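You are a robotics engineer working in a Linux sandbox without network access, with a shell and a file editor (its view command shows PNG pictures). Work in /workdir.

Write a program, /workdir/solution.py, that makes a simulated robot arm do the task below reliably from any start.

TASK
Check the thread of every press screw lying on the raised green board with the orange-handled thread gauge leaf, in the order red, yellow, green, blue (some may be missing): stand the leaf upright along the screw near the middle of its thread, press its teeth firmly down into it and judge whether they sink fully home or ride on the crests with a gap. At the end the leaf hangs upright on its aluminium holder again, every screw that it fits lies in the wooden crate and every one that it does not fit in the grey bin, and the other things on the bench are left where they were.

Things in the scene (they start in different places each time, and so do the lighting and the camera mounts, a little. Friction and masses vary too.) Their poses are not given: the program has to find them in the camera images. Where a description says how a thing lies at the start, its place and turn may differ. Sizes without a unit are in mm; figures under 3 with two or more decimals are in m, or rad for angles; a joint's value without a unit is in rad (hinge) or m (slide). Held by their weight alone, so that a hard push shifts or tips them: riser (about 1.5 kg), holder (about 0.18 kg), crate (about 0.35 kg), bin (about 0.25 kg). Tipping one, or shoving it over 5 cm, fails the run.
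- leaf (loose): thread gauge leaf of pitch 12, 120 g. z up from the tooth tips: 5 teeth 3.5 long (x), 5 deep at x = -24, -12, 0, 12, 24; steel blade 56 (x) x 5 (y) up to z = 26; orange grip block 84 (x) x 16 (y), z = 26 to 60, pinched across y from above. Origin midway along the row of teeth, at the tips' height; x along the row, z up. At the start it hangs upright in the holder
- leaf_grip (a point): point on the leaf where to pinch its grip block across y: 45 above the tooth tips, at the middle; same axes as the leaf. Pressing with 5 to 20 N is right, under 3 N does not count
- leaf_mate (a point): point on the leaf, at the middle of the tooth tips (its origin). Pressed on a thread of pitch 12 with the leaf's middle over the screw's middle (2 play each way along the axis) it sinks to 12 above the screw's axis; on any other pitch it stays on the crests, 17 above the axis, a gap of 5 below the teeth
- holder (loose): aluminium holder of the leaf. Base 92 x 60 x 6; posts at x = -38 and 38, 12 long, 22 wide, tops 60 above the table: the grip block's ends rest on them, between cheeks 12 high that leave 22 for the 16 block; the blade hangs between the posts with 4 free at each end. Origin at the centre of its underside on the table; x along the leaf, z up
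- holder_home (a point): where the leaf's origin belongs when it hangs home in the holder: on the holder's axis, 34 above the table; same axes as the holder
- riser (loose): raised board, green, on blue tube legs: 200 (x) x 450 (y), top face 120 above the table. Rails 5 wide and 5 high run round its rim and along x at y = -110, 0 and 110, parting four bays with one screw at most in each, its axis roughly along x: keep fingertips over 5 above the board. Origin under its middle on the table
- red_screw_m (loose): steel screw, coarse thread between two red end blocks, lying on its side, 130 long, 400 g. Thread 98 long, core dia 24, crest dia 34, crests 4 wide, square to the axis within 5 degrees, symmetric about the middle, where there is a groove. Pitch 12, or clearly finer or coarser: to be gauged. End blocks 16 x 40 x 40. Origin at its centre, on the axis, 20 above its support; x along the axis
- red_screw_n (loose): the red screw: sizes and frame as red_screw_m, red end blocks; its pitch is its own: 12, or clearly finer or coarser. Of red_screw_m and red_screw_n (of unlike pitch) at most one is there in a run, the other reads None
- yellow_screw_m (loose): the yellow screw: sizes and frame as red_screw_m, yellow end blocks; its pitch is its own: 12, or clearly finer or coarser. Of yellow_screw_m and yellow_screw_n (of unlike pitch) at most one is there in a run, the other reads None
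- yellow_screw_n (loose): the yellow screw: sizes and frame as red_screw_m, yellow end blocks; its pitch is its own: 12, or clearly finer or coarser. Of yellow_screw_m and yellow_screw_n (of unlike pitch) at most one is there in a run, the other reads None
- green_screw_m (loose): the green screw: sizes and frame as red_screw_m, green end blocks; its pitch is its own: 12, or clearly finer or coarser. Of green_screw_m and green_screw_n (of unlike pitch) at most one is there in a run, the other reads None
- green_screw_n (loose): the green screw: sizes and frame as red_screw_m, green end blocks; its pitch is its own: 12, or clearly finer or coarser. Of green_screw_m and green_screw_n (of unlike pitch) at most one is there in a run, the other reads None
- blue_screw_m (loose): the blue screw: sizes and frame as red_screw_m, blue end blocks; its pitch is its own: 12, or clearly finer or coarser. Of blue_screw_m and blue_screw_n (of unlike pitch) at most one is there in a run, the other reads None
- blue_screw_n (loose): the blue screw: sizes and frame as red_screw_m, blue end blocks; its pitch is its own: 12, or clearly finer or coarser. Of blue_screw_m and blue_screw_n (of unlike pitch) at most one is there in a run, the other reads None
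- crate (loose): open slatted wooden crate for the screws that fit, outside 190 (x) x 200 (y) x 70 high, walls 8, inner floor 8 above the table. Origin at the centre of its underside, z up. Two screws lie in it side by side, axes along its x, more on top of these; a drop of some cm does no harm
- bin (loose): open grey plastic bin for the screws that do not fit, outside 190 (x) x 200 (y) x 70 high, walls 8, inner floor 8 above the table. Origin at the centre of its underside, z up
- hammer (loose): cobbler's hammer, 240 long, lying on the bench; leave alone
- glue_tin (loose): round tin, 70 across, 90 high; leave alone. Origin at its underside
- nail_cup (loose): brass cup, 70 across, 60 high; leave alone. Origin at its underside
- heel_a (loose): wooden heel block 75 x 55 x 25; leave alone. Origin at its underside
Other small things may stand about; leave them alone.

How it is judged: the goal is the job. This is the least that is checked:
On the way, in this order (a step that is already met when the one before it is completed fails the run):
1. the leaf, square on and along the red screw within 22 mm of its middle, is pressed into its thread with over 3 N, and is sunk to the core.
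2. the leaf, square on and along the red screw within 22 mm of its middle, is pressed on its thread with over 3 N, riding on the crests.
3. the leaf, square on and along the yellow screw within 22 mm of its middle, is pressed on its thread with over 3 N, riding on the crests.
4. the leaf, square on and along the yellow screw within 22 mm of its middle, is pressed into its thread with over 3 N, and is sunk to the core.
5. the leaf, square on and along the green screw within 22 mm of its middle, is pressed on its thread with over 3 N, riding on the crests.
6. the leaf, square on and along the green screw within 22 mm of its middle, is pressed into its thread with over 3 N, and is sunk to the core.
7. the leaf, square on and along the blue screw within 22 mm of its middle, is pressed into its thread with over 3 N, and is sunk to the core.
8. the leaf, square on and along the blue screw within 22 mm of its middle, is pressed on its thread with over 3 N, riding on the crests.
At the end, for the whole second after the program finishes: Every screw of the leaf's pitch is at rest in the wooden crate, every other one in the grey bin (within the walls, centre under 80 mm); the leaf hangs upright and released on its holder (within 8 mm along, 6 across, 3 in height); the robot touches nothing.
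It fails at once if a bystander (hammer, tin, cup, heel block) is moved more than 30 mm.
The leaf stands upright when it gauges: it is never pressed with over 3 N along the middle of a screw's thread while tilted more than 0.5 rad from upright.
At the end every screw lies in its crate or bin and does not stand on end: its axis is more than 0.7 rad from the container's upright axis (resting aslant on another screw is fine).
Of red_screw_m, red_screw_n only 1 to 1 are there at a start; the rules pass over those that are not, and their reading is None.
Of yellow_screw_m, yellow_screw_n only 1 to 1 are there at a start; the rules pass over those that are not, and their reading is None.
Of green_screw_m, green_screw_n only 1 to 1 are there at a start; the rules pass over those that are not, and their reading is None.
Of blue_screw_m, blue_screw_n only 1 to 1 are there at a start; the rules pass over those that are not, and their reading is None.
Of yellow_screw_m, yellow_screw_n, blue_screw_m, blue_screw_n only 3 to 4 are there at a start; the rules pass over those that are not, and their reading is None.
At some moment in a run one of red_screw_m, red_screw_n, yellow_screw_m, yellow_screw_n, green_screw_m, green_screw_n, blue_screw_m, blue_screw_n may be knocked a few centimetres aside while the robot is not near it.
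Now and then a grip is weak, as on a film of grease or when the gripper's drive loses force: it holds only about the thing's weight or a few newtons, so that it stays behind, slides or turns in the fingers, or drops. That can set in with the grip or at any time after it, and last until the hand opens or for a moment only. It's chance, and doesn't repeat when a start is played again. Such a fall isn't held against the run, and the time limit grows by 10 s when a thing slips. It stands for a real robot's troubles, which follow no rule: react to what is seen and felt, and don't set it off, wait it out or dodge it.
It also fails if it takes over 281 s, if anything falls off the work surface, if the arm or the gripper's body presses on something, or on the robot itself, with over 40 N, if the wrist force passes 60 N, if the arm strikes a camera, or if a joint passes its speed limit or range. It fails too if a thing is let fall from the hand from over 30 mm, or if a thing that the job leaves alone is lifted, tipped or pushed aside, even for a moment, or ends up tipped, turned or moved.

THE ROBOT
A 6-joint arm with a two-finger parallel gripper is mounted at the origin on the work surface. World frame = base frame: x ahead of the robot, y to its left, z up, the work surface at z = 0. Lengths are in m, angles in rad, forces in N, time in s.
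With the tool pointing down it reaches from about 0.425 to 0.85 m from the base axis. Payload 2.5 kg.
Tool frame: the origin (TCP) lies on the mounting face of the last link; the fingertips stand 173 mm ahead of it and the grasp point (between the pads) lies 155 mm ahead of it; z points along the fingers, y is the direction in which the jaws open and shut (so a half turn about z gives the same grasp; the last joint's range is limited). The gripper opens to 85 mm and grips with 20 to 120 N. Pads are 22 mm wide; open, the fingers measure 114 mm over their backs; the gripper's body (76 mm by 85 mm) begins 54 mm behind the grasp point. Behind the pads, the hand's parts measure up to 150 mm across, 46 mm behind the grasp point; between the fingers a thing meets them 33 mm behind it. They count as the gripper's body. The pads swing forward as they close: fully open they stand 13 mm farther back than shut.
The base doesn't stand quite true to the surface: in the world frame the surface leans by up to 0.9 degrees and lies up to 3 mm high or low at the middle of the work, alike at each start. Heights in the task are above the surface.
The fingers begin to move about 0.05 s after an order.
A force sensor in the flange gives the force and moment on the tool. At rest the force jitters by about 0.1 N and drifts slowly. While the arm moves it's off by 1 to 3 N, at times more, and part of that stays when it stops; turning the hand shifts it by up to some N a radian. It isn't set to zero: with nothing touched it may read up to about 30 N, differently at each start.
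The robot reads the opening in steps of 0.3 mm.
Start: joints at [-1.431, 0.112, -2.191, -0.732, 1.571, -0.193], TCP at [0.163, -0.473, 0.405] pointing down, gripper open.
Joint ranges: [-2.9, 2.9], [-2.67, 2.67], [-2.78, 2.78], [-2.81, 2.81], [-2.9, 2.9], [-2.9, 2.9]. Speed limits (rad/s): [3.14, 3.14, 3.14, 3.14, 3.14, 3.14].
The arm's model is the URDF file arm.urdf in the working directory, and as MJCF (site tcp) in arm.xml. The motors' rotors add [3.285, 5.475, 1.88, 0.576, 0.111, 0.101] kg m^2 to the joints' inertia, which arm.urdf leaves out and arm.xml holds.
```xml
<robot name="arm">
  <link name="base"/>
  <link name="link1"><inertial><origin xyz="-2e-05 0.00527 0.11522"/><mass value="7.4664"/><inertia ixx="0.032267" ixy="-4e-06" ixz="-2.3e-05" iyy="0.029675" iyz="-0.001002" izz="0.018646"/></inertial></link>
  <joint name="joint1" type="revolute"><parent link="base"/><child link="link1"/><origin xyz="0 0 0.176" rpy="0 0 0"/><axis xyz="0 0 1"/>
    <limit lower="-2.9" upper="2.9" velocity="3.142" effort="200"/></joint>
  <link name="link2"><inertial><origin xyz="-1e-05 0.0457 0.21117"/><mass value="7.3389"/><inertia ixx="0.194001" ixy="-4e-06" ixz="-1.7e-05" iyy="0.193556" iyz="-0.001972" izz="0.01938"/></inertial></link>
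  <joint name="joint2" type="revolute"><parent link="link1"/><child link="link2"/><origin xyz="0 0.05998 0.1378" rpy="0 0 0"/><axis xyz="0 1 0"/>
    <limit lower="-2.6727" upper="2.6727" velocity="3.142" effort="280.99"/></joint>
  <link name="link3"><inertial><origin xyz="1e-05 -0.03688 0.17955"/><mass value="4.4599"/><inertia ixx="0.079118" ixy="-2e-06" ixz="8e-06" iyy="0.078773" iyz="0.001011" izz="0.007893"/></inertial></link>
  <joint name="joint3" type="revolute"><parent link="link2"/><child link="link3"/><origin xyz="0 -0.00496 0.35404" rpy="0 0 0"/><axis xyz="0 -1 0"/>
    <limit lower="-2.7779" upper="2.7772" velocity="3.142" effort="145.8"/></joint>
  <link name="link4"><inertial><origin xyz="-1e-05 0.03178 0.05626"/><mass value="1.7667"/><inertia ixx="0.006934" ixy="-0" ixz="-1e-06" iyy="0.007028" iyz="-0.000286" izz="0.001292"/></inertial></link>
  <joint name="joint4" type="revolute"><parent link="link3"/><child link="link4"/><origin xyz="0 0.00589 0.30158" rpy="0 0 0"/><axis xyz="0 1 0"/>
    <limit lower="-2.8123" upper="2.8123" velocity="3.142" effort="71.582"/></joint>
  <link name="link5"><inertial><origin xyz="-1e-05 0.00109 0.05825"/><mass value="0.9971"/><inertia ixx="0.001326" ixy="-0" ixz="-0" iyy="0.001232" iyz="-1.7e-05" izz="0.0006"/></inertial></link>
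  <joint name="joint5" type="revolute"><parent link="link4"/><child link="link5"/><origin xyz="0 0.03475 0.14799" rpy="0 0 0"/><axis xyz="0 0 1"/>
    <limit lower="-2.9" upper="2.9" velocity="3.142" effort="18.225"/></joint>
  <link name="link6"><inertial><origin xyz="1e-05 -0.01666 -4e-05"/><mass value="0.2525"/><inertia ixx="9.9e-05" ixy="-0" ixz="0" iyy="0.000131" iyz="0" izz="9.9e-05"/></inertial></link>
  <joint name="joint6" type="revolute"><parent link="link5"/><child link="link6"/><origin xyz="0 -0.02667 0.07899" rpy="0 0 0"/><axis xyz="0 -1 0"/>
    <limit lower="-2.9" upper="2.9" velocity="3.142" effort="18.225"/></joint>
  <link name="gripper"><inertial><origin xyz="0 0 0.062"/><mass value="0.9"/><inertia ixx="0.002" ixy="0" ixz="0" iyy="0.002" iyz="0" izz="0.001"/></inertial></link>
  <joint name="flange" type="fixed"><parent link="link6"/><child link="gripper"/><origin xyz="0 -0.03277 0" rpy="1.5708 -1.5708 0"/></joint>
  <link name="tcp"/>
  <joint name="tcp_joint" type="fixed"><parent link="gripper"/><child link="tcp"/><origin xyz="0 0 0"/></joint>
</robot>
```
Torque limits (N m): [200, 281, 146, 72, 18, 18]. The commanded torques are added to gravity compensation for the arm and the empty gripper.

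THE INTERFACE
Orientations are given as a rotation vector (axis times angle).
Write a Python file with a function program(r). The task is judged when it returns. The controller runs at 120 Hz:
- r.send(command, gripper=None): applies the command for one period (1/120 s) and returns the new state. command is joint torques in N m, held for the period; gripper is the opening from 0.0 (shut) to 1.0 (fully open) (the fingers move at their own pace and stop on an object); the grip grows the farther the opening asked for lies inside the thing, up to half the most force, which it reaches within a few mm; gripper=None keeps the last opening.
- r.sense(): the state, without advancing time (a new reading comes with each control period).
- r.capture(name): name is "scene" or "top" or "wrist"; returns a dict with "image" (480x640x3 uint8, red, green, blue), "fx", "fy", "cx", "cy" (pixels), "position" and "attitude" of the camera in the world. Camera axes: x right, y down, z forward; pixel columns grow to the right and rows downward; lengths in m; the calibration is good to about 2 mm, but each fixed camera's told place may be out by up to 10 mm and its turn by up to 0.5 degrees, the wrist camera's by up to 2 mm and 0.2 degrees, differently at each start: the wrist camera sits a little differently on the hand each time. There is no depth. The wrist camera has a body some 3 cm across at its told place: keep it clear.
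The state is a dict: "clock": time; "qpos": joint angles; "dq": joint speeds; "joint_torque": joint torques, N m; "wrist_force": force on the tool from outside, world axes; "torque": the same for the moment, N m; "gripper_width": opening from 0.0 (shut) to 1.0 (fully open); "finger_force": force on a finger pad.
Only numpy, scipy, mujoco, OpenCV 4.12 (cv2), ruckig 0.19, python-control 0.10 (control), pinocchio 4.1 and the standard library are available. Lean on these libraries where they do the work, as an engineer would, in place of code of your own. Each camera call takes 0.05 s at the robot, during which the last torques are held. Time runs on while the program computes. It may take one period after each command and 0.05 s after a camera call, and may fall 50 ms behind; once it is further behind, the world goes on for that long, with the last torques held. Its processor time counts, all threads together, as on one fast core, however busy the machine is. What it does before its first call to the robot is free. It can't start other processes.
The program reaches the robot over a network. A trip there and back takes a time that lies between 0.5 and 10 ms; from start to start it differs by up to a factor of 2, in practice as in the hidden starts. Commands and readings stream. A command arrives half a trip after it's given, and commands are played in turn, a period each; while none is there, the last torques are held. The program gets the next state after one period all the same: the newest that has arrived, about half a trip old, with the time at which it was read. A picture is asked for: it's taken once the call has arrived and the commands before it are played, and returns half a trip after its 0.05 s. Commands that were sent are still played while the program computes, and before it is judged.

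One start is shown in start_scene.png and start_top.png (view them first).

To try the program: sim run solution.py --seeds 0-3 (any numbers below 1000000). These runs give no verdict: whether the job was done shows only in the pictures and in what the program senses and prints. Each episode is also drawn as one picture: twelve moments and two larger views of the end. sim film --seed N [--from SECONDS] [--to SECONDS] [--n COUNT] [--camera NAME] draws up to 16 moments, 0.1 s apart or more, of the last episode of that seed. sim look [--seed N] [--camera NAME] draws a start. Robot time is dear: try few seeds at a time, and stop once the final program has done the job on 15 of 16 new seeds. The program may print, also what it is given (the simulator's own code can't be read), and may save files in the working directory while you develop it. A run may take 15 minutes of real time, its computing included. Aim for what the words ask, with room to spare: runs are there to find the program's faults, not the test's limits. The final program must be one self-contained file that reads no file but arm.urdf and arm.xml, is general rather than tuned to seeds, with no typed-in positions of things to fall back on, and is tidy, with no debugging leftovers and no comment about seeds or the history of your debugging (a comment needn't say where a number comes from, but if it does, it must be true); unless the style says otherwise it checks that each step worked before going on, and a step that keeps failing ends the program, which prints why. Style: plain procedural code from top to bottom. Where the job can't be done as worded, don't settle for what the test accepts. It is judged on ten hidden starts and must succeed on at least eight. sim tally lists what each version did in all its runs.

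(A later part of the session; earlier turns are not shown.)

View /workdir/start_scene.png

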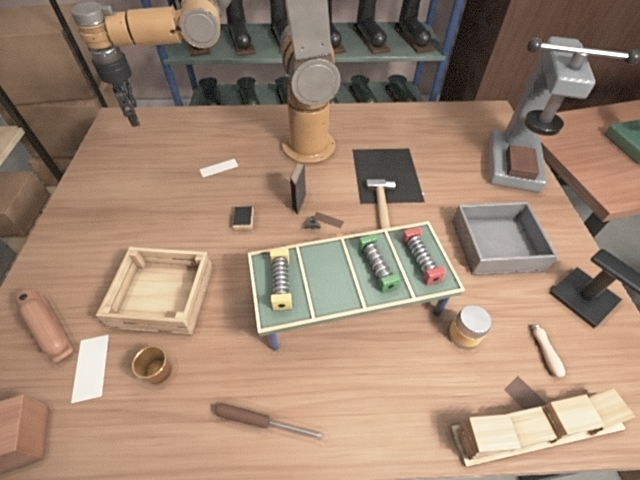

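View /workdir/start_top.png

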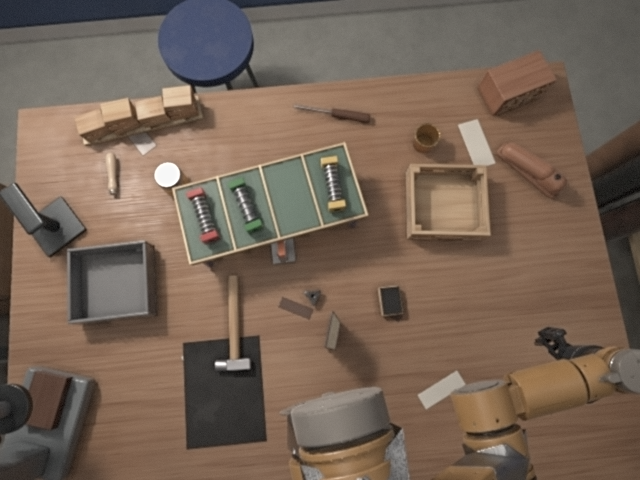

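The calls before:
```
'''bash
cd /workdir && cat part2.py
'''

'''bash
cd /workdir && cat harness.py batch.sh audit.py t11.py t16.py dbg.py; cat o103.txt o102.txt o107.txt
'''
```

```text


# ================================================================ looking round
def look_from(T):
    """Wrist picture with the camera at T's origin and the hand turned as T, or as near as the arm reaches."""
    T = T @ pose(*-world["camera_offset"])
    outward = np.r_[T[:2, 3] / norm(T[:2, 3]), 0] * (1 if norm(T[:2, 3]) < 0.55 else -1)
    for shift in np.arange(0, 0.16, 0.01):
        if joints_for(pose(*shift * outward) @ T) is not None:
            break
    travel(pose(*shift * outward) @ T)
    return take_picture("wrist")


def look_at(T, distance):
    """Wrist picture from above T, with T in the middle of the part that the fingers leave free."""
    return look_from(T @ pose(0.1 * distance, 0, distance))


def survey():
    """Find the board, the containers, the screws and the holder; calibrate the bench and the wrist camera."""
    world.update(bench=np.eye(4), mount_error=np.eye(4), screws={})
    view = take_picture("wrist")
    world["camera_offset"] = (inv(view["hand"]) @ view["told"])[:3, 3]
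    top, scene = take_picture("top"), take_picture("scene")
    world["board"] = board_in_top = facing_out(spot_board(top))
    world.update(spot_containers(top))

    views = [look_at(world["board"] @ pose(z=BOARD_TOP), 0.39)]
    board = match_rails(views[0], world["board"], 0.002, 0.03)
    board = fit_pose(board, rail_parts(views), (0.02, 0.02, 0.01, 0, 0, 0.1), (8, 5, 3))[0]
    views += [look_at(board @ pose(0, 0.05 * side, BOARD_TOP, roll=-0.3 * side), 0.34) for side in (-1, 1)]
    front_views = [look_from(board @ pose(-0.24, y, 0.41, -1.65)) for y in (0.07, -0.17)]
    board, share = fit_pose(board, rail_parts(views + front_views), (0.02, 0.02, 0.01, 0.02, 0.02, 0.1),
                            (8, 5, 3, 2), mount_slack=(0.002,) * 3 + (0.003,) * 3)
    print('rails', share)
    if share < 0.7:
        raise RuntimeError("the board's rails can't be made out")
    world.update(board=board, board_home=board, bench=board @ inv(pose(board[0, 3], board[1, 3], 0, heading(board))))
    world["top_error"] = board @ inv(board_in_top)
    top["told"] = world["top_error"] @ top["told"]
    scene["told"] = board @ inv(match_rails(scene, board, 0.002, 0.02)) @ scene["told"]
    for name in ("crate", "bin"):
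        world[name] = level(world["top_error"] @ world[name], 0)

    for name in COLOURS:
        score, screw = max((spot_on_board(view, name) for view in views + [top]), key=lambda found: found[0])
        if score > 0.5:
            world["screws"][name] = screw
    print("screws on the board:", ", ".join(world["screws"]))

    rough = spot_holder(front_views + [top])
    starts = [rough @ pose(x) for x in (-0.008, 0, 0.008, 0.016, 0.024)]
    holder, share = max((fit_holder(front_views, T, T @ pose(z=LEAF_HOME)) for T in starts), key=lambda found: found[1])
    holder = holder if share > 0.4 else rough
    print('holder', share, to_vector(inv(board) @ holder), to_vector(world["mount_error"]), to_vector(world["bench"]))
    world.update(holder=holder, holder_home=holder, leaf=holder @ pose(z=LEAF_HOME))
    if share <= 0.4 and not measure_holder_and_leaf():
        raise RuntimeError("the holder isn't to be seen: it must be far under the board, out of the hand's reach")
    world["clutter"] = clutter_map([top, scene])


def spot_on_board(view, name):
    centre = world["board"] @ pose(z=BOARD_TOP + SCREW_AXIS)
    return spot_screw(view, name, centre, (0.13, 0.25), 0.003, np.arange(-0.9, 0.91, 0.1))


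def measure_board():
    view = look_at(world["board"] @ pose(z=BOARD_TOP), 0.36)
    board, share = fit_pose(match_rails(view, world["board"], 0.002, 0.06), rail_parts([view]), planar(0.01, 0.05), (5, 3, 2))
    if share < 0.6:
        raise RuntimeError("the board isn't where it should be")
    world["board"] = board


def measure_holder_and_leaf():
    """Refine the poses of the holder and the leaf in it; False if the leaf isn't seen hanging there."""
    view = look_from(world["holder"] @ pose(0.005, 0, 0.345))
    leaf, leaf_share = fit_hanging_leaf([view], world["leaf"])
    holder, holder_share = fit_holder([view], world["holder"], leaf)
    if min(leaf_share, holder_share) < 0.6:
        rough = spot_holder([view])
        second = fit_hanging_leaf([view], rough @ pose(z=LEAF_HOME)), fit_holder([view], rough, rough @ pose(z=LEAF_HOME))
        if second[0][1] + second[1][1] > leaf_share + holder_share:
            (leaf, leaf_share), (holder, holder_share) = second
    print('  holder/leaf', holder_share, leaf_share, to_vector(inv(world["holder"]) @ holder), to_vector(inv(holder) @ leaf))
    if min(leaf_share, holder_share) < 0.45:
        return False
    world.update(holder=holder, leaf=leaf)
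    return True


# ================================================================ making room for the leaf
def clearance(points, board, screws=()):
    """How far points stay from the board and these screws on it when they are lowered to their places."""
    obstacles = [(board, (0.1, 0.225), 0.126)]
    obstacles += [(board @ inv(world["board"]) @ screw, (0.068, 0.023), 0.023) for screw in screws]
    gaps = [1.0]
    for T, half_size, top in obstacles:
        local = apply(inv(T), points)
        outside = abs(local[local[:, 2] < top, :2]) - half_size
        gaps.append((norm(outside.clip(0), axis=1) + outside.max(1).clip(None, 0)).min(initial=1.0))
    return min(gaps)


def hand_clearance(T, board):
    points = np.vstack([box_points(box, np.linspace(-0.5, 0.5, 6)) for box in HAND_BOXES])
    return clearance(apply(T, points), board, [screw for screw in world["screws"].values() if height_of(screw) > BOARD_TOP])


def leaf_clearance(leaf, board):
    return clearance(apply(leaf, box_points(GRIP_BLOCK, np.linspace(-0.5, 0.5, 7))), board)


def choose_grip(grips, leaves, board):
    """The first of the grips with which the hand reaches the leaf at all these poses and clears the board."""
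    for grip in grips:
        hands = [leaf @ grip for leaf in leaves]
        if all(hand_clearance(T, board) > 0.002 and joints_for(T) is not None for T in hands):
            return grip
    return None


def shifted(T, shift):
    """T moved by (x, y) along the bench."""
    return pose(*world["bench"][:3, :2] @ shift) @ T


def shift_between(T, goal):
    return world["bench"][:3, :2].T @ (goal[:3, 3] - T[:3, 3])


def leaf_place(holder, board):
    """Where the leaf is to hang for lifting: in the middle of the holder, or set back if the board is close."""
    centred = holder @ pose(z=LEAF_HOME)
    return centred @ pose(np.clip(leaf_clearance(centred, board) - LEAF_ROOM, -0.0025, 0))


def lifts_out(leaf, board, room):
    return leaf_clearance(leaf, board) >= room and choose_grip(LIFT_GRIPS, [leaf], board) is not None


def clutter_in_way(boxes, start, goal):
    """Area of other things on or close to the ground that boxes sweep from one pose to another."""
    def ground(box, *places):
        points = np.vstack([apply(inv(world["board_home"]) @ T, box_points(box)) for T in places])
        cells = ((points[:, 1::-1] + MAP_HALF[::-1]) / MAP_CELL).round().astype(np.int32)
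        return cv2.dilate(cv2.fillConvexPoly(np.zeros_like(taken), cv2.convexHull(cells), 1), np.ones((7, 7), np.uint8))

    taken = world["clutter"]
    return sum(int((taken & ground(box, start, goal) & ~ground(box, start)).sum()) for box in boxes) * MAP_CELL ** 2


def plan_room():
    """Places for riser and holder, near their own and clear of other things, at which the leaf lifts out."""
    board_home, holder_home = world["board_home"], world["holder_home"]
    pushed = norm(shift_between(board_home, world["board"]))
    boards = [(pushed, world["board"])] + [(push, board_home @ pose(push * np.cos(veer), push * np.sin(veer)))
                                           for push in RISER_SHIFTS if push > pushed + 0.003 for veer in (0, 0.3, -0.3)]
    plans = []
    for (push, board), veer in itertools.product(boards, (0, 0.3, -0.3, 0.6, -0.6)):
        last_resort = push > RISER_SHIFTS[-2] + 0.002
        way = shift_between(board_home, board_home @ pose(-np.cos(veer), np.sin(veer)))
        for pull in np.linspace(0, RISER_SHIFTS[-1 if last_resort else -2], 20):
            holder = shifted(holder_home, pull * way)
            if lifts_out(holder @ pose(z=LEAF_HOME), board, LEAF_ROOM) or (
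                    last_resort and pull == RISER_SHIFTS[-1] and lifts_out(leaf_place(holder, board), board, LEAST_ROOM)):
                break
        else:
            continue
        if choose_grip(SLIDE_GRIPS, [world["leaf"], leaf_place(holder, board)], board) is not None:
            clutter = clutter_in_way(LEGS, board_home, board) + clutter_in_way([HOLDER_BASE], holder_home, holder)
            print('  option', round(push, 3), round(pull, 4), veer, clutter)
            if clutter == 0:
                return board, holder
            plans.append((clutter, board, holder))
    if not plans or min(plan[0] for plan in plans) > 2e-4:
        raise RuntimeError(f"the leaf hangs {-1000 * leaf_clearance(world['leaf'], world['board']):.0f} mm under the board: "
                           "it can't be freed without shoving the riser or the holder too far or into other things")
    return min(plans, key=lambda plan: plan[0])[1:]


def make_room():
    """If the board overhangs the leaf, draw the holder out and, if that isn't enough, ease the riser back."""
    holder_moved = False
    for _ in range(TRIES):
        if leaf_clearance(world["leaf"], world["board"]) > -0.055:
            if not measure_holder_and_leaf():
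                raise RuntimeError("the leaf isn't hanging in its holder")
            if not holder_moved:
                world["holder_home"] = world["holder"]
        if lifts_out(world["leaf"], world["board"], LEAST_ROOM):
            return
        board, holder = plan_room()
        if board is not world["board"]:
            print(f"the board overhangs the leaf: easing the riser back {1000 * norm(shift_between(world['board_home'], board)):.0f} mm")
            push_riser(board)
        else:
            print(f"the board overhangs the leaf: drawing the holder out {1000 * norm(shift_between(world['holder_home'], holder)):.0f} mm")
            slide_holder(holder, leaf_place(holder, board))
            holder_moved = True
    raise RuntimeError("the leaf doesn't come free of the board")


def push_riser(goal):
    """Slide the riser to the goal's place with the open fingertips against one of its long edges."""
    board = world["board"]
    shift = (inv(board) @ goal)[:2, 3]
    side = -np.sign(shift[0])
    across = np.clip(shift[1] / shift[0], -0.35, 0.35)
    contact = board @ pose(side * (0.1 + 0.011), side * 0.1 * across, 0.118)
    start = contact @ pose(side * 0.012)
    set_jaws(0.06)
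    go_above(start)
    move_clear(start, 0.12)
    zero = hold(0.2)
    through = move_line(contact, 0.02, 25.0, zero) and move_line(contact @ pose(shift[0], shift[0] * across), 0.025, 25.0, zero)
    print('  push', through, arm["force"] - zero)
    pushed = (inv(contact) @ hand())[:2, 3]
    move_line(hand() @ pose(side * 0.012), 0.05, 40.0, zero)
    world["board"] = board @ pose(*pushed)
    measure_board()
    print('  board moved', to_vector(inv(world["board_home"]) @ world["board"]))
    for name, screw in world["screws"].items():
        if height_of(screw) > BOARD_TOP:
            world["screws"][name] = world["board"] @ inv(board) @ screw
    if not through:
        raise RuntimeError("the riser is too hard to push")


def put_riser_back():
    for _ in range(TRIES):
        if abs((inv(world["board"]) @ world["board_home"])[0, 3]) < 0.002:
            return
        push_riser(world["board_home"])
    raise RuntimeError("the riser doesn't go back to its place")


def pinch_leaf(grip):
    """Pinch the hanging leaf; returns whether the fingers stopped on its block."""
    T = world["leaf"] @ grip
    set_jaws(LEAF_OPENING)
    go_above(T)
    move_clear(raised(T, 0.035), 0.2)
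    if not move_line(T, 0.05, 8.0, hold(0.1)):
        raise RuntimeError("the fingers met something on the way down to the leaf")
    hold(0.15)
    set_jaws(0.0)
    print('  pinch', opening(), arm["state"]["finger_force"])
    return 0.012 < opening() < 0.02


def slide_holder(goal, leaf_goal):
    """Slide the holder along the bench to the goal's place, with the leaf as a handle."""
    shift = (inv(world["holder"]) @ goal)[:2, 3]
    goal = world["holder"] @ pose(*shift)
    leaf_goal = goal @ pose(*(inv(goal) @ leaf_goal)[:3, 3])
    play = np.clip(shift / 0.001, -1, 1) * (0.004, 0.003)
    pulling = goal @ pose(*play, LEAF_HOME + 0.0005)
    grip = choose_grip(SLIDE_GRIPS, [world["leaf"], pulling], world["board"])
    if grip is None:
        raise RuntimeError("the board leaves no room to take hold of the leaf")
    print('  grip', to_vector(grip))
    if pinch_leaf(grip):
        move_line(raised(world["leaf"], 0.0005) @ grip, 0.01)
        zero = hold(0.1)
        if not move_line(pulling @ grip, 0.025, 10.0, zero):
            raise RuntimeError("the holder is held back by something")
        print('  slide', arm["force"] - zero)
        move_line(raised(leaf_goal, 0.0005) @ grip, 0.02)
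        world.update(holder=goal, leaf=leaf_goal)
    set_jaws(LEAF_OPENING)
    rise(0.2)


def put_holder_back():
    for _ in range(TRIES):
        print('  holder off', shift_between(world["holder"], world["holder_home"]))
        if norm(shift_between(world["holder"], world["holder_home"])) < 0.0035:
            return
        slide_holder(world["holder_home"], world["holder_home"] @ pose(z=LEAF_HOME))
        if not measure_holder_and_leaf():
            raise RuntimeError("the leaf isn't hanging in its holder")
    raise RuntimeError("the holder doesn't go back to its place")


# ================================================================ the leaf
def grip_is_firm():
    return arm["state"]["finger_force"] > 30


def fit_held_leaf(view, start):
    """The leaf's pose in the hand as it appears in a wrist picture, and the share of its edges found."""
    view = without(dict(view, clear=np.ones_like(view["clear"])), view["hand"], *NEAR_FINGER)
    view["clear"][420:] = 0
    parts = [(view, GRIP_BLOCK, COLOURS["red"], False)]
    leaf, share = fit_pose(view["hand"] @ start, parts, (0.02, 0, 0.02, 0, 0.3, 0), (24, 12, 6, 3))
    return inv(view["hand"]) @ leaf, share


def leaf_has_slipped(view):
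    """Whether a wrist picture shows the leaf moved in the fingers; if so its pose in the hand is updated."""
    def picture_shift(seen):
        corners = box_points(GRIP_BLOCK)[4:]
        here, there = (project(view, apply(view["hand"] @ T, corners)) for T in (world["held"], seen))
        return norm(here - there, axis=1)[[0, 2]].max() + abs(here - there)[3, 0] / 2

    seen, share = fit_held_leaf(view, world["held"])
    print('  held', round(share, 2), 1000 * to_vector(inv(world["held"]) @ seen), round(picture_shift(seen), 1), opening(), arm["state"]["finger_force"])
    if share > 0.45 and picture_shift(seen) < SLIP_PIXELS:
        return False
    starts = [pose(0, 0, z, pitch=pitch) @ world["held_home"] for z in (-0.018, -0.006, 0.008) for pitch in (-0.6, -0.3, 0, 0.3, 0.6)]
    seen = max([(seen, share)] + [fit_held_leaf(view, T) for T in starts], key=lambda found: found[1])[0]
    print('  slipped?', 1000 * to_vector(inv(world["held"]) @ seen), round(picture_shift(seen), 1))
    if picture_shift(seen) < SLIP_PIXELS:
        return False
    world["held"] = seen
    return True


def teeth_shift(a, b):
    ends = [(-0.024, 0, 0), (0.024, 0, 0)]
    return norm(apply(a, ends) - apply(b, ends), axis=1).max()


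def holds_leaf():
    return opening() > 0.012


def let_go(width):
    arm["load"] = 0
    world["held"] = None
    set_jaws(width)


def lift_leaf(grip):
    """Pinch the upright leaf at world["leaf"] and lift it clear; False, with the hand open, if it doesn't come."""
    leaf = world["leaf"]
    if pinch_leaf(grip) and grip_is_firm():
        world["held"] = world["held_home"] = inv(grip)
        arm["load"] = LEAF_MASS
        move_clear(raised(leaf, 0.006) @ grip, 0.04, LIFT_LIMIT)
        if grip_is_firm():
            move_clear(raised(leaf, 0.04) @ grip, 0.08)
            rise()
            if holds_leaf():
                return True
        else:
            move_line(leaf @ grip, 0.02, 5.0)
    print("the grip on the leaf has failed; taking hold again")
    let_go(LEAF_OPENING)
    return False


def take_leaf():
    """Lift the leaf out of its holder, where it has just been measured."""
    for _ in range(TRIES):
        grip = choose_grip(LIFT_GRIPS, [world["leaf"]], world["board"])
        if grip is not None and leaf_clearance(world["leaf"], world["board"]) > 0.001 and lift_leaf(grip):
            return
        if not measure_holder_and_leaf():
            return recover_leaf()
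        if not lifts_out(world["leaf"], world["board"], 0.001):
            slide_holder(world["holder"], leaf_place(world["holder"], world["board"]))
            measure_holder_and_leaf()
    raise RuntimeError("the fingers keep losing the leaf")


def reseat_leaf(screw):
    """Stand the leaf on a screw's thread, loosen the fingers round it, and pinch it squarely again."""
    print("the leaf is loose or askew in the fingers; seating it again")
    grip = inv(world["held"])
    go_above(screw @ grip)
    move_clear(screw @ pose(z=0.03) @ grip, 0.1)
    touch_down(screw @ pose(z=0.012) @ grip, 2.5)
    tips = np.clip((inv(screw) @ hand() @ world["held"])[2, 3], 0.012, 0.017)
    arm["load"] = 0
    set_jaws(0.021)
    move_line(screw @ pose(z=tips) @ inv(world["held_home"]), 0.03)
    set_jaws(0.0)
    world["held"], arm["load"] = world["held_home"], LEAF_MASS


def recover_leaf():
    raise RuntimeError("leaf dropped")


def hang_leaf():
    for _ in range(TRIES):
        view = look_at(world["holder"], 0.39)
        if not holds_leaf():
            recover_leaf()
            continue
        leaf_has_slipped(view)
        holder, share = fit_holder([view], world["holder"], view["hand"] @ world["held"])
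        print('  empty holder', share, to_vector(inv(world["holder"]) @ holder))
        holder = holder if share > 0.45 else world["holder"]
        home, grip = leaf_place(holder, world["board"]), inv(world["held"])
        if hand_clearance(home @ grip, world["board"]) < 0.001 or joints_for(home @ grip) is None:
            name = next(iter(world["screws"]))
            measure_screw(name)
            reseat_leaf(world["screws"][name])
            continue
        go_above(home @ grip)
        move_clear(raised(home, 0.095) @ grip, 0.15)
        if move_line(raised(home, 0.003) @ grip, 0.04, 5.0, hold(0.1)):
            touch_down(raised(home, -0.002) @ grip, 3.0)
        above_home = (inv(home) @ hand() @ world["held"])[2, 3]
        print('  hung', to_vector(inv(home) @ hand() @ world["held"]))
        if above_home > 0.004:
            continue
        let_go(LEAF_OPENING)
        world.update(holder=holder, leaf=home)
        if measure_holder_and_leaf():
            return
        recover_leaf()
    raise RuntimeError("the leaf doesn't go home in its holder")


# ================================================================ gauging
def look_for_screw(name, expected):
    """Wrist picture from above where a screw should be, without the leaf; its pose in it, or None."""
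    view = look_at(level(expected, height_of(expected)), 0.29)
    free = view if world["held"] is None else without(view, view["hand"] @ world["held"], GRIP_BLOCK)
    score, screw = spot_screw(free, name, level(expected, height_of(expected)), (0.14, 0.14), 0.003, np.arange(-1.5, 1.6, 0.1))
    screw, share = fit_screw([free], name, facing_out(screw), planar(0.01, 0.15))
    print('  screw', name, round(score, 2), round(share, 2), 1000 * to_vector(inv(expected) @ screw))
    return view, free, screw if score > 0.4 else None


def lies_flat_on_board(screw):
    corners = apply(inv(world["board"]) @ screw, np.vstack([box_points(block) for block in END_BLOCKS]))
    bays = np.digitize(corners[:, 1].reshape(2, -1), (-0.22, -0.1125, -0.1075, -0.0025, 0.0025, 0.1075, 0.1125, 0.22))
    return abs(corners[:, 0]).max() < 0.096 and np.all(bays % 2 == 1) and np.all(bays == bays[:, :1]) and height_of(screw) > 0.1


def measure_screw(name):
    """Measure a screw's pose from squarely above it, searching for it if need be; returns that picture."""
    for _ in range(TRIES):
        expected = world["screws"][name]
        view, free, screw = look_for_screw(name, expected)
        if screw is None:
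            world["screws"][name] = search_for_screw(name)
            continue
        world["screws"][name] = screw
        if norm(shift_between(expected, screw)) > 0.012 or abs(np.sin(heading(inv(expected) @ screw))) > 0.2:
            continue
        if not lies_flat_on_board(screw) and teeth_shift(expected, screw) > 0.003:
            sides = [look_at(screw @ pose(0, y, 0, roll=-2 * y), 0.29) for y in (-0.04, 0.04)]
            sides = [v if world["held"] is None else without(v, v["hand"] @ world["held"], GRIP_BLOCK) for v in sides]
            world["screws"][name], share = fit_screw([free] + sides, name, screw, (0.01, 0.01, 0.02, 0.15, 0.15, 0.1), (20, 12, 6, 3))
            print('  tilted', share, 1000 * to_vector(inv(screw) @ world["screws"][name]))
            view = sides[-1]
        return view
    raise RuntimeError(f"the {name} screw can't be located")


def search_for_screw(name):
    """Rough pose of a screw anywhere in reach, from the top camera with the arm swung aside."""
    travel(world["parked"])
    top = take_picture("top")
    top = dict(top, told=world["top_error"] @ top["told"])
    yaws = np.arange(-1.5, 1.6, 0.13)
    found = [spot_screw(top, name, world["board"] @ pose(z=BOARD_TOP + SCREW_AXIS), (0.17, 0.29), 0.004, yaws),
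             spot_screw(without(top, world["board"], BOARD), name, *search_area(0.03), 0.004, yaws)]
    score, screw = max(found, key=lambda f: f[0])
    print('  search', name, [f[0] for f in found], to_vector(screw))
    if score < 0.3:
        raise RuntimeError(f"the {name} screw is nowhere to be seen")
    return facing_out(screw)


def press(screw, along):
    """Press the teeth on the thread, `along` from its middle; returns the tips' height above the axis, or nan."""
    grip = inv(world["held"])
    clear_of_crests = screw @ pose(along, 0, 0.021) @ grip
    move_line(clear_of_crests, 0.04, 8.0)
    pressed = touch_down(screw @ pose(along, 0, 0.009) @ grip, PRESS_FORCE)
    f0 = hold(0.2, integrate=False)
    tips = inv(screw) @ hand() @ world["held"]
    move_line(clear_of_crests, 0.05, 40.0)
    print('  press', along, pressed, 1000 * to_vector(tips), f0 - hold(0.1))
    return tips[2, 3] if pressed else np.nan


def gauge(name):
    """Whether the leaf fits a screw's thread.

    Half a pitch off the middle the teeth ride on the crests of any thread, which gives the height to
    compare with: at the middle they either go 5 mm deeper or stay as high.
    """
    view = measure_screw(name)
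    for _ in range(TRIES):
        screw = world["screws"][name]
        if not holds_leaf():
            recover_leaf()
        elif leaf_has_slipped(view) or not grip_is_firm() or world["held"] is not world["held_home"]:
            reseat_leaf(screw)
        else:
            go_above(screw @ inv(world["held"]))
            move_clear(screw @ pose(z=0.03) @ inv(world["held"]), 0.15)
            middle = press(screw, 0)
            crest = press(screw, 0.006) if np.isfinite(middle) else np.nan
            for along in (-0.0015, 0.0015):
                if abs(crest - middle) < 0.0035:
                    middle = np.minimum(middle, press(screw, along))
            view = measure_screw(name)
            undisturbed = holds_leaf() and not leaf_has_slipped(view) and teeth_shift(screw, world["screws"][name]) < 0.003
            sunk, rides = abs(crest - middle - 0.005) < 0.0015, abs(crest - middle) < 0.0015
            if undisturbed and (sunk or rides):
                print(f"{name}: the teeth go {1000 * (crest - middle):.1f} mm below the crests: it {'fits' if sunk else 'does not fit'}")
                return sunk
            print(f"{name}: no clear reading; gauging again")
            continue
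        view = measure_screw(name)
    raise RuntimeError(f"the {name} screw gives no clear reading")


# ================================================================ sorting
def measure_container(name):
    rim = level(world[name], 0.07)
    view = without(look_at(rim, 0.4), world["board"], BOARD)
    layers = container_layers([view], name, rim, (0.16, 0.16), 0.002)
    score, place = best_match(layers, np.arange(-0.12, 0.121, 0.02), 0.002)
    print('  container', name, score, to_vector(place))
    if score > 0.5 and norm(place[:2, 3]) < 0.025:
        world[name] = level(rim @ place, 0)


def choose_places(container):
    """Four places for screws, two side by side and two on top, which the hand reaches past the board."""
    def room(places):
        hands = [T @ SCREW_GRIP for T in places]
        if any(joints_for(T) is None for T in hands):
            return -np.inf
        ends = np.vstack([apply(T, box_points(block)) for T in places for block in END_BLOCKS])
        return min([0.01, clearance(ends, world["board"])] + [hand_clearance(T, world["board"]) - 0.008 for T in hands])

    layouts = [[world[container] @ pose(yaw=turn) @ pose(0, y + aside, z) for z in (0.028, 0.068) for y in (-0.03, 0.03)]
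               for turn in (0, np.pi / 2, -np.pi / 2) for aside in (0, -0.005, 0.005)]
    print('  rooms', np.array([room(l) for l in layouts]))
    return max(layouts, key=room)


def lies_in(container, screw):
    local = inv(world[container]) @ screw
    ends = apply(local, [(-0.057, 0, 0), (0.057, 0, 0)])
    return np.all(abs(ends[:, :2]) < (0.087, 0.092)) and local[2, 3] < 0.077


def lift_screw(name):
    """Pinch a screw across the middle of its thread and lift it a little; False, with the hand open, if that fails."""
    screw = world["screws"][name]
    T = level(screw, height_of(screw)) @ pose(pitch=-np.arcsin(screw[2, 0] - world["bench"][2, :2] @ (inv(world["bench"]) @ screw)[:2, 0])) @ SCREW_GRIP
    set_jaws(0.046)
    go_above(T)
    move_clear(raised(T, 0.04), 0.2)
    if move_line(T, 0.06, 8.0):
        set_jaws(0.0)
        print('  grip', opening(), arm["state"]["finger_force"])
        if opening() > 0.02 and grip_is_firm():
            arm["load"] = SCREW_MASS
            move_clear(raised(T, 0.012), 0.05, LIFT_LIMIT)
            carried = screw_in_hand(name)
            if carried and grip_is_firm():
                return True
            move_line(T, 0.02, 6.0)
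    print(f"the grip on the {name} screw is poor; taking hold again")
    let_go(0.046)
    rise()
    return False


def screw_in_hand(name):
    """Whether the screw's end block shows where it belongs in front of the fingers."""
    view = take_picture("wrist")
    top_face = apply(view["hand"] @ inv(SCREW_GRIP), box_points(((0.057, 0, 0.02), (0.012, 0.036, 0)), np.linspace(-0.5, 0.5, 7)))
    share = cv2.remap(np.float32(colour_mask(view, name)), np.float32(project(view, top_face))[None], None, cv2.INTER_NEAREST).mean()
    print('  in hand', share, opening(), arm["state"]["finger_force"])
    return opening() > 0.02 and share > 0.7


def sort_screw(name, container, place):
    for _ in range(TRIES):
        measure_screw(name)
        if lies_in(container, world["screws"][name]):
            return
        if not lift_screw(name):
            continue
        T = place @ SCREW_GRIP
        go_above(T)
        if opening() > 0.02:
            square = screw_in_hand(name)
            move_clear(raised(T, 0.075), 0.2)
            if move_line(raised(T, 0.006), 0.07 if square else 0.025, 5.0, hold(0.1)):
                touch_down(raised(T, -0.004), 3.5, 0.015)
            print('  placed', to_vector(inv(T) @ hand()))
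            world["screws"][name] = hand() @ inv(SCREW_GRIP)
        else:
            print(f"the {name} screw has dropped")
            world["screws"][name] = search_for_screw(name)
        let_go(0.046)
    raise RuntimeError(f"the {name} screw doesn't get into the {container}")


RISER_SHIFTS = (0.015, 0.025, 0.035, 0.042, 0.047)
LEAF_ROOM, LEAST_ROOM, TRIES, SLIP_PIXELS, PRESS_FORCE = 0.005, 0.002, 6, 5.0, 8.0
LIFT_GRIPS = [pose(0, 0, 0.045), pose(-0.006, 0, 0.05), pose(-0.012, 0, 0.052), pose(-0.017, 0, 0.054)]
SLIDE_GRIPS = LIFT_GRIPS + [pose(x, 0, z) for x, z in ((-0.024, 0.061), (-0.03, 0.061), (-0.036, 0.062), (-0.038, 0.067), (-0.04, 0.072))]
LIFT_LIMIT = 30.0
LEAF_OPENING = 0.024
SCREW_GRIP = pose(z=0.006)
NEAR_FINGER = [((0, -0.018, 0), (0.024, 0.020, 0.038)), ((0, -0.025, 0.040), (0.040, 0.034, 0.050))]


def program(r):
    state = r.sense()
    arm.update(robot=r, state=state, force=state["wrist_force"], target=None, load=0, jaws=FULL_OPENING)
    world.update(parked=hand(), held=None)
    survey()
    make_room()
    take_leaf()
    fits = {name: gauge(name) for name in world["screws"]}
    hang_leaf()
    put_holder_back()
    for container, wanted in (("crate", True), ("bin", False)):
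        names = [name for name in fits if fits[name] == wanted]
        if names:
            measure_container(container)
            for name, place in zip(names, choose_places(container)):
                sort_screw(name, container, place)
    put_riser_back()
    hold(0.3)
    rest()
```

```text


# ---- development harness
import pickle, traceback, builtins, copy
np.set_printoptions(precision=4, suppress=True, linewidth=200)
_program = program
_shots, _log = [], []
def print(*a):
    builtins.print(f'{arm["state"]["clock"]:6.1f}', *a)
class _R:
    def __init__(s, r): s.r = r
    def sense(s): return s.r.sense()
    def send(s, t, g):
        x = s.r.send(t, g)
        _log.append(np.concatenate([[x["clock"]], x["qpos"], arm["target"] if arm["target"] is not None else x["qpos"], x["wrist_force"], x["torque"], [x["gripper_width"], x["finger_force"], g]]))
        return x
    def capture(s, n):
        c = s.r.capture(n)
        _shots.append(dict(c, name=n, t=arm["state"]["clock"], q=arm["state"]["qpos"], world={k: copy.deepcopy(v) for k, v in world.items() if not (isinstance(v, dict) and 'rgb' in v)}))
        return c
def program(r):
    try:
        _program(_R(r))
    except Exception:
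        builtins.print(traceback.format_exc()[-900:])
    R = _R(r); R.capture("top"); R.capture("scene")
    tag = int([c for c in _shots if c["name"] == "top"][0]["position"][0] * 1e6) % 100000
    print("tag", tag)
    pickle.dump((_shots, np.array(_log)), open(f"d/r_{tag}.pkl", "wb"))
f=$1; shift
printf '%s\n' "$@" | xargs -P4 -I{} sh -c "sim run $f --seeds {} > o{}.txt"
import pickle,sys,re,numpy as np,types
from dbg import grid
P=types.ModuleType('P'); exec(open('dev.py').read().split('# ---- development harness')[0],P.__dict__); globals().update({k:v for k,v in P.__dict__.items() if k[0]!='_'})
ims=[]
for seed in sys.argv[1:]:
    txt=open(f'o{seed}.txt').read(); tag=re.search(r'tag (\d+)',txt).group(1)
    c,L=pickle.load(open(f'd/r_{tag}.pkl','rb'))
    print('==',txt.split('\n')[0],txt.split('\n')[1].split(':',1)[1],tag)
    for l in txt.split('\n'):
        if re.search('overhangs|failed|poor|askew|dropped|search|clear reading|Error|tilted|slipped|topped|board moved',l): print('   ',l.strip())
    world.update([x for x in c if 'holder' in x['world']][0]['world']); world['board']=world['board_home']
    out={}
    for n in COLOURS:
        sp=0
        for k in (3,4,5):
            v=make_view('wrist',c[k]); s,T=spot_on_board(v,n)
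            if s<.5: continue
            T,_=fit_screw([v],n,T,planar(.01,.15)); x=np.linspace(-.042,.042,169); p=np.arange(.0085,.02,.0001)
            for y in (-.014,-.008,0,.008,.014):
                f=cv2.remap(v['rgb'][...,1],np.float32(project(v,apply(T,np.c_[x,0*x+y,0*x+np.sqrt(.017**2-y*y)])))[None],None,cv2.INTER_LINEAR)[0]
                sp=sp+abs(np.exp(2j*np.pi*x/p[:,None])@((f-f.mean())*np.hanning(169)))
        if np.ndim(sp):
            pit=1000*p[sp.argmax()]; m=re.search(n+r': the teeth go (\S+) mm.*(fits|not fit)',txt)
            out[n]=(round(float(pit),1),m and m.group(1),'?' if not m else 'ok' if (abs(pit-12)<1)==(m.group(2)=='fits') else 'WRONG')
    print('    pitch/depth',out)
    ff=L[:,20]; hold=(L[:,21]==0)&(L[:,19]>.1); weak=hold&(ff<30); st=np.where(np.diff(hold.astype(int))>0)[0]
    ev=[]
    for i in st:
        j=i+1
        while j<len(L) and hold[j]: j+=1
        f=ff[i+1:j]; on=np.argmax(f>45) if (f>45).any() else 0; w=np.where(f[on:]<30)[0]
        if len(w)>3 and (len(w)<len(f)-on-12 or on==0) and L[i+1+on+w[0],0]<L[j-1,0]-.05: ev.append((round(L[i+1+on,0],1),'after',round(L[i+1+on+w[0],0]-L[i+1+on,0],2),'for',round(len(w)/120,2),'N',round(np.median(f[on:][w]),1)))
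    print('    grips',len(st),'weak',[tuple(map(str,e)) for e in ev])
    a,b=c[1]['image'],c[-2]['image']; a2,b2=c[2]['image'],c[-1]['image']
    mix=lambda a,b:np.dstack([b[...,1],b[...,1],a[...,1]])
    im=np.hstack([b[60:400,40:600,::-1],mix(a,b)[60:400,40:600],mix(a2,b2)[110:450,40:600]]).copy(); cv2.putText(im,seed,(5,25),0,.9,(255,255,255),2); ims.append(im)
grid(ims,1,'m1.png')
import pickle,sys,numpy as np,types
P=types.ModuleType('P'); exec(open('dev.py').read().split('# ---- development harness')[0],P.__dict__); globals().update({k:v for k,v in P.__dict__.items() if k[0]!='_'})
np.set_printoptions(precision=4,suppress=True,linewidth=160)
def load(tag):
    c,L=pickle.load(open(f'd/r_{tag}.pkl','rb')); it=iter(c)
    def tp(n):
        x=next(it); assert x['name']==n; return dict(make_view(n,x),hand=hand_pose(x['q']))
    P.take_picture=tp; P.travel=lambda T:None; world.clear(); world.update(held=None); survey()
if __name__=='__main__':
  for tag in sys.argv[1:]:
    load(tag)
    B=world['board']@pose(.047); H=shifted(world['holder'],shift_between(B,B@pose(-.047))); L1=leaf_place(H,B)
    print(H[:2,3],leaf_clearance(L1,B))
    for g in SLIDE_GRIPS: print('  ',to_vector(g)[[0,2,4]],[(round(hand_clearance(l@g,B),4),joints_for(l@g) is not None) for l in (world['leaf'],L1)])
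    try: plan_room()
    except RuntimeError as e: print(e)
exec(open('t11.py').read().split("if __name__")[0])
import glob
for f in sorted(glob.glob('d/r_*.pkl')):
    tag=f[4:-4]; print('==',tag)
    try: load(tag)
    except (AssertionError,StopIteration,RuntimeError) as e: print('  ',repr(e))
import cv2,numpy as np
def draw(P,view,items,scale=2):
    im=cv2.resize(np.uint8(view['rgb'].clip(0,255))[...,::-1],None,fx=scale,fy=scale,interpolation=cv2.INTER_CUBIC)
    for T,box in items:
        c=(P.project(view,P.apply(T,P.box_points(box)))+.5)*scale-.5
        for a in range(8):
            for k in (1,2,4):
                if not a&k: cv2.line(im,tuple((c[a]*8).clip(-1e5,1e5).astype(int)),tuple((c[a|k]*8).clip(-1e5,1e5).astype(int)),(255,0,0) if a&1 else (0,255,0),1,cv2.LINE_AA,3)
    return im
def grid(ims,n,f):
    ims=list(ims)
    while len(ims)%n: ims.append(ims[0]*0)
    cv2.imwrite(f,np.vstack([np.hstack(ims[i:i+n]) for i in range(0,len(ims),n)]))
seed 103: ran (147.61 s, 1.88 s of it while the program computed)
  peaks (forces smoothed over 0.04 s; joint_speed as a share of its limit): {'wrist_N': 14.43, 'joint_speed': 0.58}
  printed:
       9.2 rails 0.8529900332225914
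       9.2 screws on the board: red, yellow, green, blue
       9.2 holder 0.7638888888888888 [-0.1079 -0.0759 -0.      0.      0.      0.4763] [-0.0004 -0.001   0.0007  0.0008 -0.0004 -0.0002] [ 0.     -0.      0.0035  0.0018  0.0116  0.    ]
      12.2   holder/leaf 0.7924528301886793 0.8955223880597015 [-0.0002  0.0003  0.      0.     -0.      0.0017] [ 0.0002 -0.0003  0.034   0.     -0.     -0.0065]
      12.2   option 0.0 0.0398 0 0.0
      12.2 the board overhangs the leaf: drawing the holder out 40 mm
      12.2   grip [-0.03   0.     0.061  0.     0.     0.   ]
      16.3   pinch 0.01433056206088993 63.329715728759766
      18.8   slide [ 2.8414 -0.4522  2.2834]
      21.5   holder/leaf 0.8958333333333334 0.811965811965812 [ 0.0001  0.001   0.      0.     -0.      0.0035] [-0.0008 -0.0006  0.034   0.     -0.      0.0004]
      25.5   pinch 0.01526516393442623 60.21467864513397
      29.2   screw red 0.92 0.46 [ -2.5008  -0.5033  -0.      -0.       0.     -48.9476]
      29.2   held 0.72 [  0.0306  -0.      -1.3075   0.     -16.9445   0.    ] 1.2 0.01526516393442623 59.523807764053345
      33.4   press 0 True [ 1.2772  0.6047 12.2703  2.1914 -4.4106  0.4674] [-1.5141 -0.5129  9.2599]
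      35.6   press 0.006 True [ 7.1904  0.6686 17.2291  2.1731 -4.2257 -2.189 ] [-1.2357 -0.1484  9.5259]
      37.1   screw red 1.04 0.69 [ 0.6782  0.0237 -0.      0.      0.      0.7004]
      37.1   held 0.8 [  0.2424   0.      -1.2375   0.     -23.0622   0.    ] 1.1 0.01526516393442623 59.72166180610657
      37.1 red: the teeth go 5.0 mm below the crests: it fits
      38.4   screw yellow 0.9 0.76 [  0.6667   4.3908  -0.      -0.       0.     -25.2377]
      38.4   held 0.7 [  0.4793   0.      -1.3758   0.     -27.181    0.    ] 0.8 0.01526516393442623 59.711896777153015
      42.1   press 0 True [ 1.4234 -0.12   17.0408 -0.4273 -4.8603  0.2504] [-1.1607  0.2537  9.7352]
      44.4   press 0.006 True [ 7.4699 -0.1952 17.017  -0.4294 -4.9565  0.2553] [-1.2798  0.7176  9.5814]
      46.7   press -0.0015 True [-0.0838 -0.1023 17.0319 -0.4282 -4.855  -1.2314] [-1.6495  0.566   9.8625]
      48.9   press 0.0015 True [ 2.894  -0.0007 17.0025 -0.4351 -4.7296 -1.0104] [-0.819   0.068   8.9978]
      50.4   screw yellow 1.01 0.71 [ 0.0401  0.0025 -0.      0.     -0.     -0.6443]
      50.4   held 0.78 [  0.7135   0.      -1.3682   0.     -32.2525  -0.    ] 0.6 0.01526516393442623 59.73908185958862
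      50.4 yellow: the teeth go 0.0 mm below the crests: it does not fit
      51.5   screw green 1.02 0.78 [ 24.6584 -31.0182   0.      -0.       0.      37.3292]
      52.3   screw green 0.86 0.82 [ 0.0249 -0.0691 -0.     -0.      0.     -0.4675]
      52.3   held 0.8 [  0.5863  -0.      -1.3027  -0.     -27.3198  -0.    ] 0.5 0.01526516393442623 59.5632666349411
      56.5   press 0 True [ 1.3827  0.1474 12.1824  0.5315 -4.7828 -0.3372] [-1.8906 -0.2347  8.4984]
      58.8   press 0.006 True [ 7.3713  0.2776 17.0806  0.5596 -4.8767 -0.112 ] [-1.4434  0.4207  9.4672]
      60.3   screw green 0.92 0.95 [-0.0294 -0.0169 -0.     -0.      0.      0.2764]
      60.3   held 0.83 [  0.4887   0.      -1.3129  -0.     -25.1812   0.    ] 0.6 0.01526516393442623 59.70342814922333
      60.3 green: the teeth go 4.9 mm below the crests: it fits
      61.6   screw blue 0.99 0.74 [-0.9051 -0.1036  0.     -0.     -0.     46.8584]
      61.6   held 0.84 [  0.337    0.      -1.0672   0.     -21.7439  -0.    ] 0.8 0.01526516393442623 59.690110087394714
      65.9   press 0 True [ 1.4036 -0.3724 12.0747 -1.2817 -4.7641 -0.7084] [-1.486   0.6189  9.5894]
      68.2   press 0.006 True [ 7.417  -0.3793 16.9673 -1.3278 -4.7653 -0.1595] [-1.2453  0.5009  9.4128]
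      69.7   screw blue 1.05 0.85 [-0.0256 -0.0047  0.     -0.      0.     -1.2481]
      69.7   held 0.75 [  0.1204  -0.      -0.9117  -0.     -16.3673  -0.    ] 0.9 0.01526516393442623 59.74307477474213
      69.7 blue: the teeth go 4.9 mm below the crests: it fits
      71.2   held 0.69 [  0.5688   0.      -1.2307   0.     -36.3621   0.    ] 1.4 0.01526516393442623 59.4830721616745
      71.2   empty holder 0.8888888888888888 [-0.0003 -0.      0.      0.     -0.     -0.0041]
      76.3   hung [ 0.0004 -0.0001  0.0003 -0.0001 -0.0015 -0.0004]
      78.4   holder/leaf 0.9381443298969072 0.8034188034188035 [ 0.0003  0.     -0.      0.      0.      0.0038] [-0.0001 -0.      0.034   0.     -0.     -0.0085]
      78.4   holder off [ 0.0376 -0.014 ]
      78.4   grip [-0.036  0.     0.062  0.     0.     0.   ]
      82.1   pinch 0.01433056206088993 62.12700605392456
      84.6   slide [-3.3572  1.4142  1.6398]
      87.3   holder/leaf 0.8518518518518519 0.835820895522388 [-0.0003 -0.0002  0.      0.     -0.      0.0087] [ 0.0003 -0.      0.034  -0.      0.     -0.0063]
      87.3   holder off [0.0002 0.0003]
      89.6   container crate 1.7721231 [ 0.002 -0.002  0.     0.     0.     0.   ]
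      89.6   rooms [0.01 0.01 0.01 0.01 0.01 0.01 0.01 0.01 0.01]
      91.0   screw red 1.06 0.62 [ 0.015   0.0558  0.     -0.      0.     -3.0027]
      94.0   grip 0.030841861826697892 60.249984562397
      94.7   in hand 1.0 0.030841861826697892 59.72491264343262
      96.9   in hand 1.0 0.030841861826697892 59.739203453063965
     100.3   placed [ 0.0008  0.0004  0.0014  0.0014 -0.0027 -0.0004]
     102.4   screw red 1.08 0.88 [-0.238  -0.4279  0.0012 -1.3871  2.7445  0.0063]
     104.5   screw green 1.07 0.86 [-0.0389  0.1921 -0.      0.      0.     -2.6528]
     107.4   grip 0.030841861826697892 60.21155834197998
     108.1   in hand 0.99416554 0.030841861826697892 59.77548032999039
     110.6   in hand 1.0 0.030841861826697892 59.79737341403961
     114.0   placed [ 0.0006  0.0006  0.0015  0.002  -0.0019 -0.0004]
     116.0   screw green 0.91 0.88 [-0.4698 -0.338   0.0016 -2.0103  1.9133  0.5232]
     118.6   screw blue 1.07 0.92 [ 0.0218  0.0004  0.      0.      0.     -0.6189]
     121.5   grip 0.030841861826697892 60.24381369352341
     122.2   in hand 1.0 0.030841861826697892 59.79444444179535
     124.9   in hand 1.0 0.030841861826697892 59.83000606298447
     128.1   placed [ 0.0008  0.0005  0.0016  0.0021 -0.0024 -0.    ]
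     130.1   screw blue 1.07 0.86 [-0.3988 -0.4291  0.0018 -2.0736  2.4075 -0.3759]
     132.8   container bin 1.4085712 [ 0.    -0.004  0.     0.     0.     0.   ]
     132.8   rooms [0.01 0.01 0.01 0.01 0.01 0.01 0.01 0.01 0.01]
     134.3   screw yellow 1.08 0.71 [ 0.0087  0.1503 -0.     -0.      0.     -2.6115]
     137.2   grip 0.03115339578454333 60.46483688056469
     137.9   in hand 1.0 0.03115339578454333 59.89481370896101
     140.2   in hand 0.99092925 0.03115339578454333 59.947517551481724
     143.6   placed [ 0.0004 -0.0006  0.0009 -0.0022 -0.0012  0.0003]
     145.8   screw yellow 1.03 0.78 [-0.3396  0.1525  0.0008  2.2176  1.2452  1.8125]
     146.2 tag 68465
seed 103 drawn, picture: /workdir/pics/film_28_103.png
1 run
seed 102: ran (10.97 s, 0.63 s of it while the program computed)
  peaks (forces smoothed over 0.04 s; joint_speed as a share of its limit): {'wrist_N': 2.03, 'joint_speed': 0.58}
  printed:
       9.4 rails 0.5977112676056338
    Traceback (most recent call last):
      File "/workdir/dev.py", line 1239, in program
        _program(_R(r))
        ~~~~~~~~^^^^^^^
      File "/workdir/dev.py", line 1202, in program
        survey()
        ~~~~~~^^
      File "/workdir/dev.py", line 620, in survey
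        raise RuntimeError("the board's rails can't be made out")
    RuntimeError: the board's rails can't be made out
    
       9.4 tag 60675
seed 102 drawn, picture: /workdir/pics/film_27_102.png
1 run
seed 107: ran (13.39 s, 1.36 s of it while the program computed)
  peaks (forces smoothed over 0.04 s; joint_speed as a share of its limit): {'wrist_N': 1.83, 'joint_speed': 0.58}
  printed:
       9.0 rails 0.8636741479634248
       9.0 screws on the board: red, yellow, green, blue
       9.0 holder 0.0 [ 0.036 -0.135  0.    -0.    -0.     0.54 ] [ 0.0001 -0.0002  0.0005 -0.0008  0.0006  0.0019] [ 0.      0.      0.0034  0.0031  0.0117 -0.    ]
      11.8   holder/leaf 0.0 0.0 [-0.  0. -0.  0. -0. -0.] [-0.    -0.     0.034  0.    -0.    -0.   ]
    Traceback (most recent call last):
      File "/workdir/dev.py", line 1239, in program
        _program(_R(r))
        ~~~~~~~~^^^^^^^
      File "/workdir/dev.py", line 1202, in program
        survey()
        ~~~~~~^^
      File "/workdir/dev.py", line 641, in survey
        raise RuntimeError("the holder isn't to be seen: it must be far under the board, out of the hand's reach")
    RuntimeError: the holder isn't to be seen: it must be far under the board, out of the hand's reach
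    
      11.8 tag 51978
seed 107 drawn, picture: /workdir/pics/film_34_107.png
1 run
```

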